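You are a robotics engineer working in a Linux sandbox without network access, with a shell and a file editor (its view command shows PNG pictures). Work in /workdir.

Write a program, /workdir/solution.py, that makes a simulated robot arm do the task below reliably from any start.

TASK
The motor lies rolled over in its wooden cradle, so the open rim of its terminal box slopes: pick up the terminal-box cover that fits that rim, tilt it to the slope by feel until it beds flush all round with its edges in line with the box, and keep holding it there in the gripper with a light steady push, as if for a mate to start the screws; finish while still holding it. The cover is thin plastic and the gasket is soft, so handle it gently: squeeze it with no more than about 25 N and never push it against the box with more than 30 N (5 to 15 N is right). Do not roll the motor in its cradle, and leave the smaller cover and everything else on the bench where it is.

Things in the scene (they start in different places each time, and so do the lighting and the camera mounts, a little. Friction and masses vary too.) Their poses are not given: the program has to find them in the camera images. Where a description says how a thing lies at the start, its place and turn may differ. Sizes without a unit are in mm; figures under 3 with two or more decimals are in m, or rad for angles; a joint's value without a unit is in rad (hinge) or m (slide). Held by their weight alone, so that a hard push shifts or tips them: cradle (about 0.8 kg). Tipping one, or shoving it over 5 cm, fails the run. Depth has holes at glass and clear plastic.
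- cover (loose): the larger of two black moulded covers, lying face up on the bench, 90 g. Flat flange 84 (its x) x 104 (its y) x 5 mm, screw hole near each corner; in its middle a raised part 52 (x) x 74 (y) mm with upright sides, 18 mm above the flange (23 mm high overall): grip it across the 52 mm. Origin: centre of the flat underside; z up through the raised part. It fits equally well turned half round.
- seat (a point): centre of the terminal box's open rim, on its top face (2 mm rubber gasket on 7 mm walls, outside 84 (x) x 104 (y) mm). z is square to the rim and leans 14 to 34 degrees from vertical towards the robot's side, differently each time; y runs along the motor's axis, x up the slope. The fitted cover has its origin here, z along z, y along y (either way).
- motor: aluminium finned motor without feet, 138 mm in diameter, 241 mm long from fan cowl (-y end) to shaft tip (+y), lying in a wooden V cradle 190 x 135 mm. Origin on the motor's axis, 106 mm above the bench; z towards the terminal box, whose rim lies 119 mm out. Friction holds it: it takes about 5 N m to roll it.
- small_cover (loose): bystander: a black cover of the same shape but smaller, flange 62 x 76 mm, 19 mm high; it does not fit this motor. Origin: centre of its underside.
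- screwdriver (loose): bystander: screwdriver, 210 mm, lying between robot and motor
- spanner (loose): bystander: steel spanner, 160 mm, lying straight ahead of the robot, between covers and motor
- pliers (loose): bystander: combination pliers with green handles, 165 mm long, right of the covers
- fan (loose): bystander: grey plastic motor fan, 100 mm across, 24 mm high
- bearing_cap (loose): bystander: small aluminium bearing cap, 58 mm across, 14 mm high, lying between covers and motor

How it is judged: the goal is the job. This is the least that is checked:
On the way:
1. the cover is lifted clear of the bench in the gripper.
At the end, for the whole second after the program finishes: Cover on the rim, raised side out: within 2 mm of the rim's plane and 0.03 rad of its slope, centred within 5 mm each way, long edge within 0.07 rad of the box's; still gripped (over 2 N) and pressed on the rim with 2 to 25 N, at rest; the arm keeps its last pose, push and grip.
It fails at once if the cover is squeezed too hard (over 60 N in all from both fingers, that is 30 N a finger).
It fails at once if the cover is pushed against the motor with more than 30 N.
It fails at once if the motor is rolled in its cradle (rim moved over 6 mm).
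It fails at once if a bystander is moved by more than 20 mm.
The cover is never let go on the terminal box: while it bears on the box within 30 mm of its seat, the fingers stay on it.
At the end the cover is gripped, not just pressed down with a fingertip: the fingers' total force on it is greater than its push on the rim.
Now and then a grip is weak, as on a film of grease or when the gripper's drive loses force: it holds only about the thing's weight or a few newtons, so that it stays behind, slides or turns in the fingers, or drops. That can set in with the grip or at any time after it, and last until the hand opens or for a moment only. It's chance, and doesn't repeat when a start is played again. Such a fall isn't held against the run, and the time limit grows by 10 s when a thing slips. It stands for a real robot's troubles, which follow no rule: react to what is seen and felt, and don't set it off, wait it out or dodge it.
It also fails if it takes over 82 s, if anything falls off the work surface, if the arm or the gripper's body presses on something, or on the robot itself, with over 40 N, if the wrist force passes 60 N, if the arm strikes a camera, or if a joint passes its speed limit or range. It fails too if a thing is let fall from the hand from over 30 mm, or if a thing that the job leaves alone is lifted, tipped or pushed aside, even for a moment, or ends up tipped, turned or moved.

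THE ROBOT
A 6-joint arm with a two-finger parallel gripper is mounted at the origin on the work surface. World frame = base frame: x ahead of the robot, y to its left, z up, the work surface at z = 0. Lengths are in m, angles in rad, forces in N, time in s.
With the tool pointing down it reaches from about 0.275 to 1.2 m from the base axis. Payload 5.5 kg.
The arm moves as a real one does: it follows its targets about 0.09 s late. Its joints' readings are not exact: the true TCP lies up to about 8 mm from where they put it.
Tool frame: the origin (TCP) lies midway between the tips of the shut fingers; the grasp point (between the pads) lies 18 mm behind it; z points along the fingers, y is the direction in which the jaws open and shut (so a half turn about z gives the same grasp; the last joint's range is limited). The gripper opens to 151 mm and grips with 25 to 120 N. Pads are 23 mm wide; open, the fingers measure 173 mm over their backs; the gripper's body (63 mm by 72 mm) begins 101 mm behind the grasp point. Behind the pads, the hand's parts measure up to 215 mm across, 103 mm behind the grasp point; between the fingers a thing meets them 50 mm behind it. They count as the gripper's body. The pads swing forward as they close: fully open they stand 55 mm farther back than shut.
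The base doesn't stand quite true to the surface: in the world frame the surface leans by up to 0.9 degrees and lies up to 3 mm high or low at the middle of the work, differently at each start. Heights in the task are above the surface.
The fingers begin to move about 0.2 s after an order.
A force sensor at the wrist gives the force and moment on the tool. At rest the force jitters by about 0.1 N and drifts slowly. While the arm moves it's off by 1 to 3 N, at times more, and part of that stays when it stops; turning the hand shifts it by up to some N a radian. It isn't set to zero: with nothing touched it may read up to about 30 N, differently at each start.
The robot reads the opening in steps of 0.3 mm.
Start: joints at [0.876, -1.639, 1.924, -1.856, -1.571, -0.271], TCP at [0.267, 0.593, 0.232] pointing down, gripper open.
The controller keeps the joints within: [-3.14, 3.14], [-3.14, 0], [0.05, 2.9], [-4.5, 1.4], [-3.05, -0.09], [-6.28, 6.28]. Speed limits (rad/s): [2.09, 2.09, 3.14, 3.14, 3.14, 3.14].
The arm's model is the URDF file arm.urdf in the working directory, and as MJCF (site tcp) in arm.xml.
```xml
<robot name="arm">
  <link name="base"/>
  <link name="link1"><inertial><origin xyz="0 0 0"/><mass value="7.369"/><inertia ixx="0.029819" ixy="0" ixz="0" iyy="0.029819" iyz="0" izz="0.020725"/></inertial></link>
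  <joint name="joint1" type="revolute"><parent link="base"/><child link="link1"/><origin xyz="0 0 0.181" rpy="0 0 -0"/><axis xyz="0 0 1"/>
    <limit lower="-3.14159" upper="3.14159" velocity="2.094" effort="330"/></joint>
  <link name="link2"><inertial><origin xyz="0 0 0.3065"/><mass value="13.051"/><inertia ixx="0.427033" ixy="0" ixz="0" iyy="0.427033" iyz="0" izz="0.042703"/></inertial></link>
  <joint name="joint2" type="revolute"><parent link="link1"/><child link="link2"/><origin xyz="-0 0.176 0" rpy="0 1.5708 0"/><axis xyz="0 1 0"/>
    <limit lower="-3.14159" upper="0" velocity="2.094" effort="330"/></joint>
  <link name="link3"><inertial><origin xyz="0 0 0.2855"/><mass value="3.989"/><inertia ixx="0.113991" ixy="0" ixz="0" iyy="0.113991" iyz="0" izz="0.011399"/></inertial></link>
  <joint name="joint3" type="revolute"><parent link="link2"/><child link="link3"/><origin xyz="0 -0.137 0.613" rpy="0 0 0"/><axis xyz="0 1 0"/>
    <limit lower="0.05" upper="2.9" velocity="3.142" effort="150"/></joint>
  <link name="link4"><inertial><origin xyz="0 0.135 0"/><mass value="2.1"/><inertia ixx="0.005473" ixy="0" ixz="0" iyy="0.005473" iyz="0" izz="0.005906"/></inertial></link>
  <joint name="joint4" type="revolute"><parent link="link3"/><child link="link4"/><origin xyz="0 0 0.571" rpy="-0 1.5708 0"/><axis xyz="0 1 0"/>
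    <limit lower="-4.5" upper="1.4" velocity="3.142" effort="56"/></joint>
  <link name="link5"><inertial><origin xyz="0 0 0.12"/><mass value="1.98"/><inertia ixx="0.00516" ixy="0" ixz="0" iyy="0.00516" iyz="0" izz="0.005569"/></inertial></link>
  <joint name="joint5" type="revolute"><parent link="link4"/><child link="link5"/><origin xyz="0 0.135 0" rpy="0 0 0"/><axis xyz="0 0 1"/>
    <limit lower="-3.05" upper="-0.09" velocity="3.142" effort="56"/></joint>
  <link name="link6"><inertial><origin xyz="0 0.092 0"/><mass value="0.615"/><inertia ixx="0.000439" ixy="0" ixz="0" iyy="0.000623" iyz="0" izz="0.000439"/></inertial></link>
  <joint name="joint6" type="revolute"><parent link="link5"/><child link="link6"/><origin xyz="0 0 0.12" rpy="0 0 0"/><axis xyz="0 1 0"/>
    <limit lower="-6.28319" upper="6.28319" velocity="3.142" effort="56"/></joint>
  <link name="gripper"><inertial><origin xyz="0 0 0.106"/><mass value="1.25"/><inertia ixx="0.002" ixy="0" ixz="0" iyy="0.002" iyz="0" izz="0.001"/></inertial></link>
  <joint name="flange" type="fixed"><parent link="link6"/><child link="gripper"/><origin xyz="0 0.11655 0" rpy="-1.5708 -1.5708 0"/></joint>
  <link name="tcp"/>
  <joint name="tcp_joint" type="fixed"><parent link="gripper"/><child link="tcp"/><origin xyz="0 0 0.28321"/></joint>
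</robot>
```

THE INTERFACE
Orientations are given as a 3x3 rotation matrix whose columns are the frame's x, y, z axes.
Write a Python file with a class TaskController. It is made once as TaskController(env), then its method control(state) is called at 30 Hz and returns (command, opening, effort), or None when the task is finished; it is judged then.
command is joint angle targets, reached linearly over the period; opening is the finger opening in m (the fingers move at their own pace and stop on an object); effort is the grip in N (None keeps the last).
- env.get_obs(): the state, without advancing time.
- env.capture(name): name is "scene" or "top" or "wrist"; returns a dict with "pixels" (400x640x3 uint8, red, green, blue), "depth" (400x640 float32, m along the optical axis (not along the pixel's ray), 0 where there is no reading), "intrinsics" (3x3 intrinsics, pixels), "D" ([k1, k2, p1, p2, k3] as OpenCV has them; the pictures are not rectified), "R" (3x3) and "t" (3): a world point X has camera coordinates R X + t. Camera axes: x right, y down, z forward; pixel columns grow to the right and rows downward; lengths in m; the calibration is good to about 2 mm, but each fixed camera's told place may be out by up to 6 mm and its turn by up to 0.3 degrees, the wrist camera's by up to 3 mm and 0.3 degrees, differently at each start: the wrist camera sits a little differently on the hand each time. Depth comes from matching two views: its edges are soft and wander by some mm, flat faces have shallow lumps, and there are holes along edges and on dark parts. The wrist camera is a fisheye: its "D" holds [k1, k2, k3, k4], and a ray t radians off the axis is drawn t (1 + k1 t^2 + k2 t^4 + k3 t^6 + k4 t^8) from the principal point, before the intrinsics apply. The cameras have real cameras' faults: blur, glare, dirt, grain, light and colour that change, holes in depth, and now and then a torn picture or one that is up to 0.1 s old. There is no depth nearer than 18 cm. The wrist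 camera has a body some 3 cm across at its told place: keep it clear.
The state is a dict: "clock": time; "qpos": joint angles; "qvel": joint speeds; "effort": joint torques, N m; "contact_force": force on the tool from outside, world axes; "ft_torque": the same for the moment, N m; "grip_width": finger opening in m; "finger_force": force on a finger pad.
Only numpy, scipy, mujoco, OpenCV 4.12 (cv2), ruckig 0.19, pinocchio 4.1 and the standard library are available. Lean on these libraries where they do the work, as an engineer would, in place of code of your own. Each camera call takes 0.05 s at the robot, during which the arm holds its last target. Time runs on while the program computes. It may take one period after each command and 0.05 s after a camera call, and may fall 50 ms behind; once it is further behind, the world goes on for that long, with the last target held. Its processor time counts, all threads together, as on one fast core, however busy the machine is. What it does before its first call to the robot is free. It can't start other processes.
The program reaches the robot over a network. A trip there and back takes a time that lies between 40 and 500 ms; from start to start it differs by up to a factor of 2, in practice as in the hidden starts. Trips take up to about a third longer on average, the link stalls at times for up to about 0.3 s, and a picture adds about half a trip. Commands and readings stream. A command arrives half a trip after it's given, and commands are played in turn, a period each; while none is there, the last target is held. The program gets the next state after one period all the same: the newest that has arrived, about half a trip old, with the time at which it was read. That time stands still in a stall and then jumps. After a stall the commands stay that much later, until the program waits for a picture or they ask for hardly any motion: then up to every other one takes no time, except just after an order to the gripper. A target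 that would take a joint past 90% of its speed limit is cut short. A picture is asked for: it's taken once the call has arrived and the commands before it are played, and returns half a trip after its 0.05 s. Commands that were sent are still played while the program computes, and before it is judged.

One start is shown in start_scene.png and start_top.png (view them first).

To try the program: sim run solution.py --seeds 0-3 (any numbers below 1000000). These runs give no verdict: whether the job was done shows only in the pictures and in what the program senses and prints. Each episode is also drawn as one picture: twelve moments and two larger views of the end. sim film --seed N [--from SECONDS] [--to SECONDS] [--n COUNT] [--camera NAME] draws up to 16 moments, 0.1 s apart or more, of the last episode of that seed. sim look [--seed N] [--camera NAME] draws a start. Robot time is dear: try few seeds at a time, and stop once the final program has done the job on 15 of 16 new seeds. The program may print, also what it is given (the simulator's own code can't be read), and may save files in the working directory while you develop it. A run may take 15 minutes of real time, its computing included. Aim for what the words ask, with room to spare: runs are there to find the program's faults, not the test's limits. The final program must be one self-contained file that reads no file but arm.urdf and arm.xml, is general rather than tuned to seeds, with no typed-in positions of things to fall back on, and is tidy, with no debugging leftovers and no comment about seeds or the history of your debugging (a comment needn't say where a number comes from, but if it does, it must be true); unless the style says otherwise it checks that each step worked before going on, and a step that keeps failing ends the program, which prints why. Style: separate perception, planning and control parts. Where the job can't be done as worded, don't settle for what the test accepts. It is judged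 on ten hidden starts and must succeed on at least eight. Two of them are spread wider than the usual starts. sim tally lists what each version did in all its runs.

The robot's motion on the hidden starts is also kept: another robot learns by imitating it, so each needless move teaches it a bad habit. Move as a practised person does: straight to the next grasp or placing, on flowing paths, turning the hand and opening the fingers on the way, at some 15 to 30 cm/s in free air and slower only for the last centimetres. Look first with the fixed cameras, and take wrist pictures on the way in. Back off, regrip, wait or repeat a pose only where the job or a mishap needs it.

View /workdir/start_scene.png

View /workdir/start_top.png

```bash
cd /workdir; ls -la; cat arm.xml; sim --help; sim run --help; nproc; python -V
```

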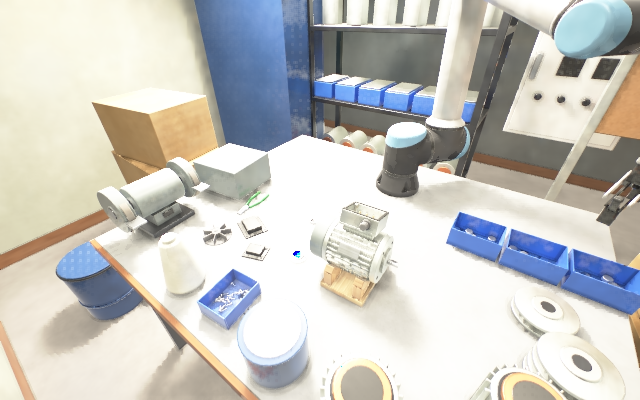

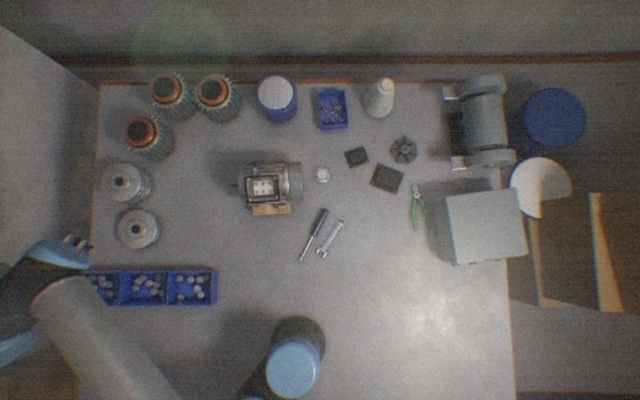

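```text
total 656
drwxr-xr-x  3 agent agent   4096 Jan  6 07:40 .
drwxr-xr-x 23 root  root    4096 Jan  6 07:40 ..
-rw-r--r--  1 agent agent   2863 Jan  1  1970 arm.urdf
-rw-r--r--  1 agent agent   1917 Jan  1  1970 arm.xml
drwxr-xr-x  2 agent agent   4096 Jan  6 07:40 pics
-rw-r--r--  1 agent agent 278695 Jan  1  1970 start_scene.png
-rw-r--r--  1 agent agent 368385 Jan  1  1970 start_top.png
<mujoco model="arm">
  <compiler angle="radian" eulerseq="XYZ"/>
  <worldbody>
    <body name="link1" pos="0 0 0.181" euler="0 0 -0">
      <joint name="joint1" axis="0 0 1" range="-3.14159 3.14159" armature="7.42"/>
      <inertial pos="0 0 0" mass="7.369" fullinertia="0.029819 0.029819 0.020725 0 0 0"/>
      <body name="link2" pos="-0 0.176 0" euler="0 1.5708 0">
        <joint name="joint2" axis="0 1 0" range="-3.14159 0" armature="7.43"/>
        <inertial pos="0 0 0.3065" mass="13.051" fullinertia="0.427033 0.427033 0.042703 0 0 0"/>
        <body name="link3" pos="0 -0.137 0.613" euler="0 0 0">
          <joint name="joint3" axis="0 1 0" range="0.05 2.9" armature="2.79"/>
          <inertial pos="0 0 0.2855" mass="3.989" fullinertia="0.113991 0.113991 0.011399 0 0 0"/>
          <body name="link4" pos="0 0 0.571" euler="-0 1.5708 0">
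            <joint name="joint4" axis="0 1 0" range="-4.5 1.4" armature="0.85"/>
            <inertial pos="0 0.135 0" mass="2.1" fullinertia="0.005473 0.005473 0.005906 0 0 0"/>
            <body name="link5" pos="0 0.135 0" euler="0 0 0">
              <joint name="joint5" axis="0 0 1" range="-3.05 -0.09" armature="0.842"/>
              <inertial pos="0 0 0.12" mass="1.98" fullinertia="0.00516 0.00516 0.005569 0 0 0"/>
              <body name="link6" pos="0 0 0.12" euler="0 0 0">
                <joint name="joint6" axis="0 1 0" range="-6.28319 6.28319" armature="0.833"/>
                <inertial pos="0 0.092 0" mass="0.615" fullinertia="0.000439 0.000623 0.000439 0 0 0"/>
                <body name="gripper" pos="0 0.11655 0" euler="-1.5708 -1.5708 0">
                  <inertial pos="0 0 0.106" mass="1.25" diaginertia="0.002 0.002 0.001"/>
                  <site name="tcp" pos="0 0 0.28321"/>
                </body>
              </body>
            </body>
          </body>
        </body>
      </body>
    </body>
  </worldbody>
</mujoco>usage: sim [-h] {run,look,film,tally} ...

positional arguments:
  {run,look,film,tally}

options:
  -h, --help            show this help message and exit
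usage: sim run [-h] [--seeds SEEDS] [--film] program

positional arguments:
  program

options:
  -h, --help     show this help message and exit
  --seeds SEEDS
  --film
4
Python 3.13.15
```

```bash
cd /workdir; sim look --help; sim film --help; mkdir -p d; cat > grab.py <<'E'
import numpy as np, pickle, time, os
class TaskController:
    def __init__(s, env):
        s.env=env; s.n=0; s.log=[]
        s.d={}
        for k in ['top','scene','wrist','top','scene']:
            t0=env.get_obs()['clock']
            s.d.setdefault(k,[]).append(env.capture(k))
            print(k,t0,env.get_obs()['clock'])
        s.d['obs']=env.get_obs()
        print(s.d['obs'])
        for k in ['top','scene','wrist']: print(k,{a:b for a,b in s.d[k][0].items() if a not in('pixels','depth')})
        pickle.dump(s.d,open('d/g_%d.pkl'%time.time_ns(),'wb'))
    def control(s,st):
        return None
E
sim run grab.py --seeds 0-1; ls d pics
```

```text
usage: sim look [-h] [--seed SEED] [--camera CAMERA]

options:
  -h, --help       show this help message and exit
  --seed SEED
  --camera CAMERA
usage: sim film [-h] [--seed SEED] [--from START] [--to STOP] [--n N]
                [--camera CAMERA]

options:
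  -h, --help       show this help message and exit
  --seed SEED
  --from START
  --to STOP
  --n N
  --camera CAMERA
seed 0: ran (2.78 s)
  peaks (forces smoothed over 0.04 s; joint_speed as a share of its limit): {'wrist_N': 0.06, 'joint_speed': 0.0}
  printed:
    top 0.0 0.2
    scene 0.2 0.5333
    wrist 0.5333 0.8417
    top 0.8417 1.1083
    scene 1.1083 1.3833
    {'clock': 1.3833, 'qpos': array([ 0.87597139, -1.63871   ,  1.92419291, -1.8562899 , -1.57083525,
           -0.271069  ]), 'qvel': array([-0.0028351 , -0.00178779, -0.00049968, -0.00104668,  0.00025292,
            0.00063483]), 'effort': array([-5.87274022e-02, -4.06282529e+01, -4.72167173e+01, -4.54159602e+00,
           -1.49631042e-02,  4.60507008e-02]), 'contact_force': array([ 2.66289362,  5.05664808, -8.57166561]), 'ft_torque': array([ 0.11695969, -0.15744458, -0.05447737]), 'finger_force': 0.0, 'grip_width': 0.150788}
    top {'intrinsics': array([[354.9,   0. , 319.5],
           [  0. , 354.9, 199.5],
           [  0. ,   0. ,   1. ]]), 'D': array([-0.05,  0.06,  0.  ,  0.  ,  0.  ]), 'R': array([[-0.00733151, -0.99995271, -0.00638884],
           [-0.99171746,  0.00809011, -0.12818357],
           [ 0.12822919,  0.00539614, -0.99172988]]), 't': array([-0.07849943,  0.49271417,  1.22773537])}
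    scene {'intrinsics': array([[273.2962963,   0.       , 319.5      ],
           [  0.       , 273.2962963, 199.5      ],
           [  0.       ,   0.       ,   1.       ]]), 'D': array([-0.0058,  0.0002,  0.    ,  0.    ,  0.    ]), 'R': array([[-0.58450086,  0.81124796,  0.0153456 ],
           [ 0.47350798,  0.35639676, -0.80546356],
           [-0.65889979, -0.46352788, -0.5924466 ]]), 't': array([ 0.32351294, -0.08197147,  1.25308825])}
    wrist {'intrinsics': array([[419.3,   0. , 319.5],
           [  0. , 419. , 199.5],
           [  0. ,   0. ,   1. ]]), 'D': array([-0.012,  0.   ,  0.   ,  0.   ]), 'R': array([[ 9.11614757e-01, -4.11045661e-01,  8.56452108e-06],
           [-3.87111145e-01, -8.58525916e-01,  3.36271042e-01],
           [-1.38215400e-01, -3.06552959e-01, -9.41765250e-01]]), 't': array([-0.0059187 ,  0.54461138,  0.67883977])}
seed 1: ran (2.9 s)
  peaks (forces smoothed over 0.04 s; joint_speed as a share of its limit): {'wrist_N': 0.05, 'joint_speed': 0.0}
  printed:
    top 0.0 0.225
    scene 0.225 0.5
    wrist 0.5 0.8917
    top 0.8917 1.1833
    scene 1.1833 1.5
    {'clock': 1.5, 'qpos': array([ 0.87599782, -1.63868309,  1.92423294, -1.85624104, -1.57079662,
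           -0.27100432]), 'qvel': array([ 0.00134138, -0.00065196, -0.00099946, -0.00094079, -0.00142931,
            0.00034712]), 'effort': array([-6.85838409e-01, -3.94325243e+01, -4.74527662e+01, -4.56695557e+00,
           -7.06201104e-02, -1.01789599e-04]), 'contact_force': array([ 0.72202447, -5.17921993, -2.32473761]), 'ft_torque': array([-0.04553618,  0.01294089, -0.06811608]), 'finger_force': 0.0, 'grip_width': 0.150788}
    top {'intrinsics': array([[354.9,   0. , 319.5],
           [  0. , 354.9, 199.5],
           [  0. ,   0. ,   1. ]]), 'D': array([-0.05,  0.06,  0.  ,  0.  ,  0.  ]), 'R': array([[-2.00455941e-02, -9.99796171e-01, -2.40652424e-03],
           [-9.91929083e-01,  2.01891626e-02, -1.25176244e-01],
           [ 1.25199315e-01, -1.22130791e-04, -9.92131602e-01]]), 't': array([-0.05703981,  0.49041033,  1.24898979])}
    scene {'intrinsics': array([[273.2962963,   0.       , 319.5      ],
           [  0.       , 273.2962963, 199.5      ],
           [  0.       ,   0.       ,   1.       ]]), 'D': array([-0.0058,  0.0002,  0.    ,  0.    ,  0.    ]), 'R': array([[-0.55357312,  0.83269118,  0.01349824],
           [ 0.46386394,  0.32175698, -0.82541062],
           [-0.69165529, -0.45066379, -0.56437143]]), 't': array([ 0.30389661, -0.08934609,  1.23506547])}
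    wrist {'intrinsics': array([[419.3,   0. , 319.5],
           [  0. , 419. , 199.5],
           [  0. ,   0. ,   1. ]]), 'D': array([-0.012,  0.   ,  0.   ,  0.   ]), 'R': array([[ 9.11614827e-01, -4.11045505e-01,  8.59669196e-06],
           [-3.87111028e-01, -8.58526022e-01,  3.36270905e-01],
           [-1.38215264e-01, -3.06552871e-01, -9.41765299e-01]]), 't': array([-0.00592164,  0.54461155,  0.67883835])}
2 run
d:
g_1799221308517720654.pkl
g_1799221309016996842.pkl

pics:
```

```bash
cd /workdir; sim run grab.py --seeds 2-11 | grep -E "seed|wrist 0"; ls d pics; cat > v.py <<'E'
import pickle,glob,cv2,numpy as np,mujoco
fs=sorted(glob.glob('d/g_*.pkl'))
def cloud(c):
    u,v=np.meshgrid(np.arange(640.),np.arange(400.))
    p=np.stack([u,v],-1).reshape(-1,1,2)
    n=(cv2.fisheye.undistortPoints(p,c['intrinsics'],c['D']) if len(c['D'])==4 else cv2.undistortPoints(p,c['intrinsics'],c['D'])).reshape(400,640,2)
    X=np.dstack([n,np.ones((400,640))])*c['depth'][...,None]
    return (X-c['t'])@c['R']
if __name__=='__main__':
  rows=[]
  for f in fs:
    d=pickle.load(open(f,'rb'));c=d['top'][0]
    rows.append(c['pixels'][60:340,130:510,::-1])
  cv2.imwrite('a.png',np.vstack([np.hstack(rows[i:i+4]) for i in (0,4,8)]))
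  d=pickle.load(open(fs[0],'rb'))
  rows=[]
  for k in ['top','scene','wrist']:
    c=d[k][0];W=cloud(c);h=cv2.applyColorMap(np.clip((W[...,2]+.02)/.27*255,0,255).astype('u1'),cv2.COLORMAP_TURBO);h[c['depth']==0]=0
    rows.append(np.hstack([c['pixels'][...,::-1],h])); print(k,-c['R'].T@c['t'])
  cv2.imwrite('b.png',np.vstack(rows))
  m=mujoco.MjModel.from_xml_path('arm.xml');D=mujoco.MjData(m);D.qpos[:]=d['obs']['qpos'];mujoco.mj_forward(m,D)
  R=D.site_xmat[0].reshape(3,3);p=D.site_xpos[0];print(R,p);print(R.T@c['R'].T,R.T@(-c['R'].T@c['t']-p))
E
python v.py
```

View /workdir/a.png

View /workdir/b.png

```text
seed 2: ran (2.75 s)
    wrist 0.525 0.8417
seed 3: ran (2.71 s)
    wrist 0.4667 0.7917
seed 4: ran (3.23 s)
    wrist 0.6833 1.0333
seed 5: ran (2.89 s)
    wrist 0.6917 0.9583
seed 6: ran (2.89 s)
    wrist 0.4917 0.7583
seed 7: ran (2.5 s)
    wrist 0.4167 0.6667
seed 8: ran (2.51 s)
    wrist 0.4583 0.675
seed 9: ran (2.46 s)
    wrist 0.4083 0.6333
seed 10: ran (2.59 s)
    wrist 0.4167 0.6583
seed 11: ran (2.93 s)
    wrist 0.5167 0.8917
d:
g_1799221308517720654.pkl
g_1799221309016996842.pkl
g_1799221328212255191.pkl
g_1799221328887692774.pkl
g_1799221328898602062.pkl
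g_1799221329244813270.pkl
g_1799221335870926399.pkl
g_1799221336464490494.pkl
g_1799221336690348205.pkl
g_1799221337083809627.pkl
g_1799221342440966648.pkl
g_1799221343107614745.pkl

pics:
top [ 0.32893621 -0.06677662  1.3004127 ]
scene [1.063913   0.33229498 0.61918638]
wrist [0.31004921 0.67322896 0.45616943]
[[ 4.11218583e-01  9.11536764e-01 -6.84462557e-05]
 [ 9.11536760e-01 -4.11218588e-01 -8.81069189e-05]
 [-1.08459068e-04 -2.61600758e-05 -9.99999994e-01]] [0.26728331 0.59247599 0.23197047]
[[ 1.89868479e-04 -9.41801749e-01 -3.36168753e-01]
 [ 9.99999981e-01  1.67127406e-04  9.65812310e-05]
 [-3.47773604e-05 -3.36168765e-01  9.41801763e-01]] [ 0.09117113  0.00576971 -0.22420901]
```

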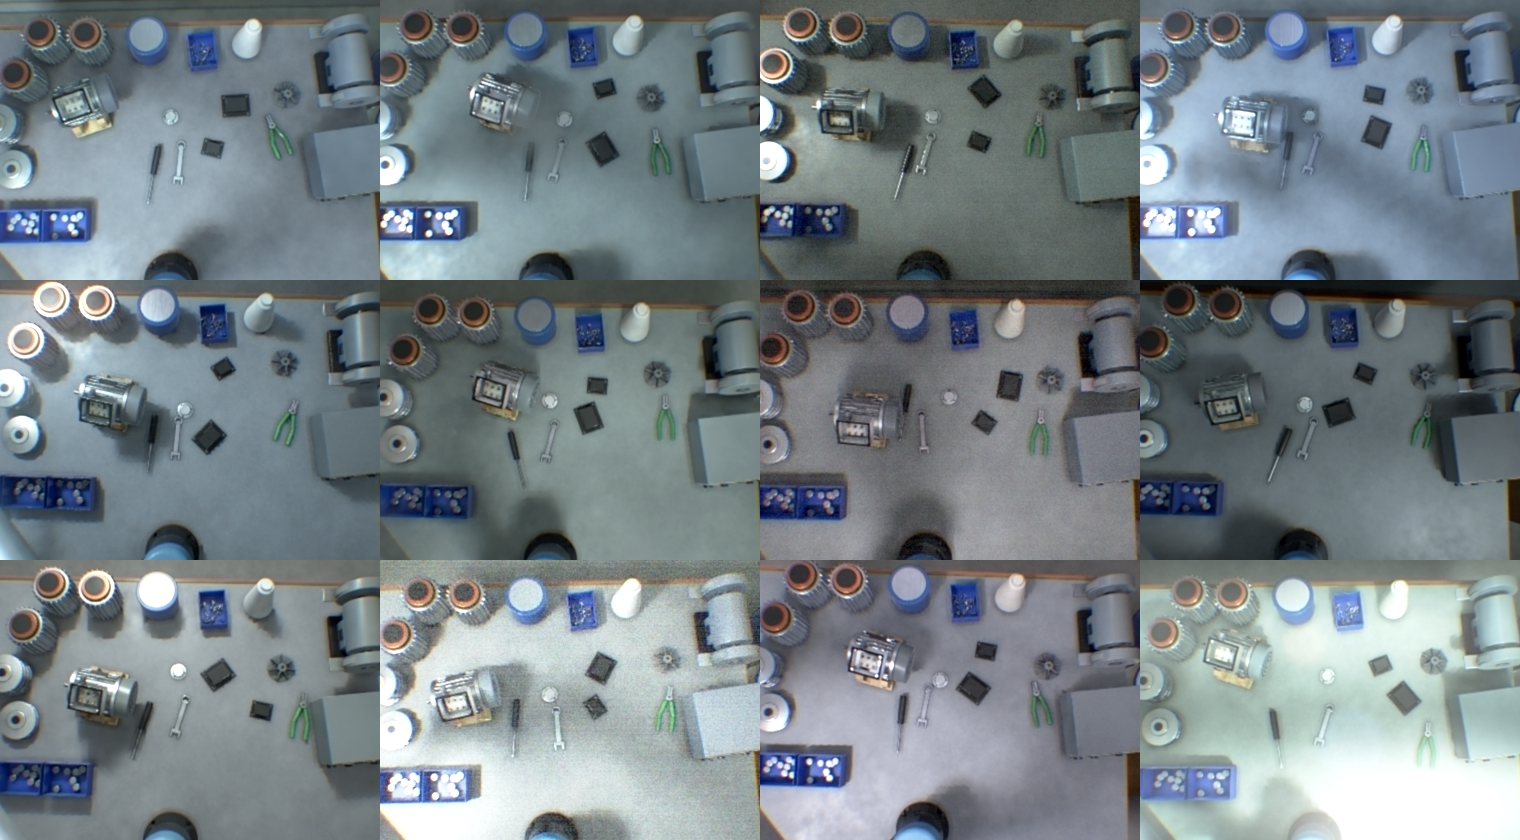

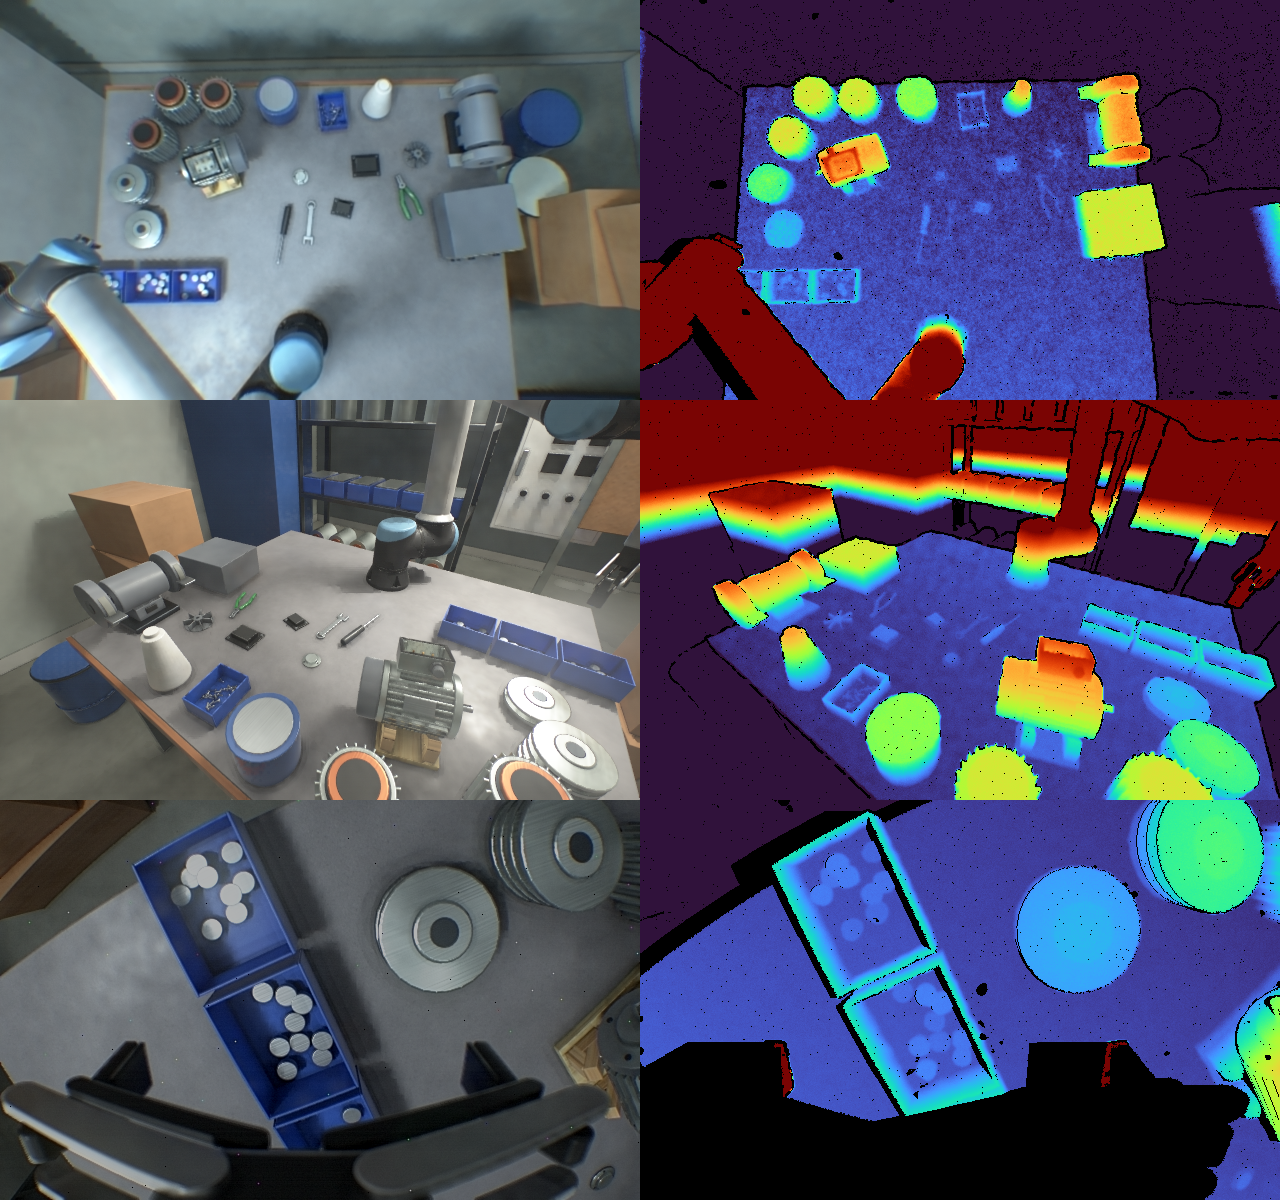

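```bash
cd /workdir; cat > v2.py <<'E'
from v import *
rows=[]
for f in fs[:4]:
    d=pickle.load(open(f,'rb'));r=[]
    c=d['top'][0];W=cloud(c)
    h=cv2.applyColorMap(np.clip((W[...,2]-.1)/.15*255,0,255).astype('u1'),cv2.COLORMAP_TURBO);h[c['depth']==0]=0
    r.append(cv2.resize(h[120:240,165:315],None,fx=2.5,fy=2.5,interpolation=0))
    r.append(cv2.resize(c['pixels'][120:240,165:315,::-1],None,fx=2.5,fy=2.5,interpolation=2))
    h=cv2.applyColorMap(np.clip((W[...,2]+.015)/.05*255,0,255).astype('u1'),cv2.COLORMAP_TURBO);h[c['depth']==0]=0
    r.append(cv2.resize(h[120:240,300:450],None,fx=2.5,fy=2.5,interpolation=0))
    r.append(cv2.resize(c['pixels'][120:240,300:450,::-1],None,fx=2.5,fy=2.5,interpolation=2))
    rows.append(np.hstack(r))
cv2.imwrite('a.png',np.vstack(rows))
import matplotlib
E
python v2.py
```

View /workdir/a.png

```text
Traceback (most recent call last):
  File "/workdir/v2.py", line 14, in <module>
    import matplotlib
ModuleNotFoundError: No module named 'matplotlib'
```

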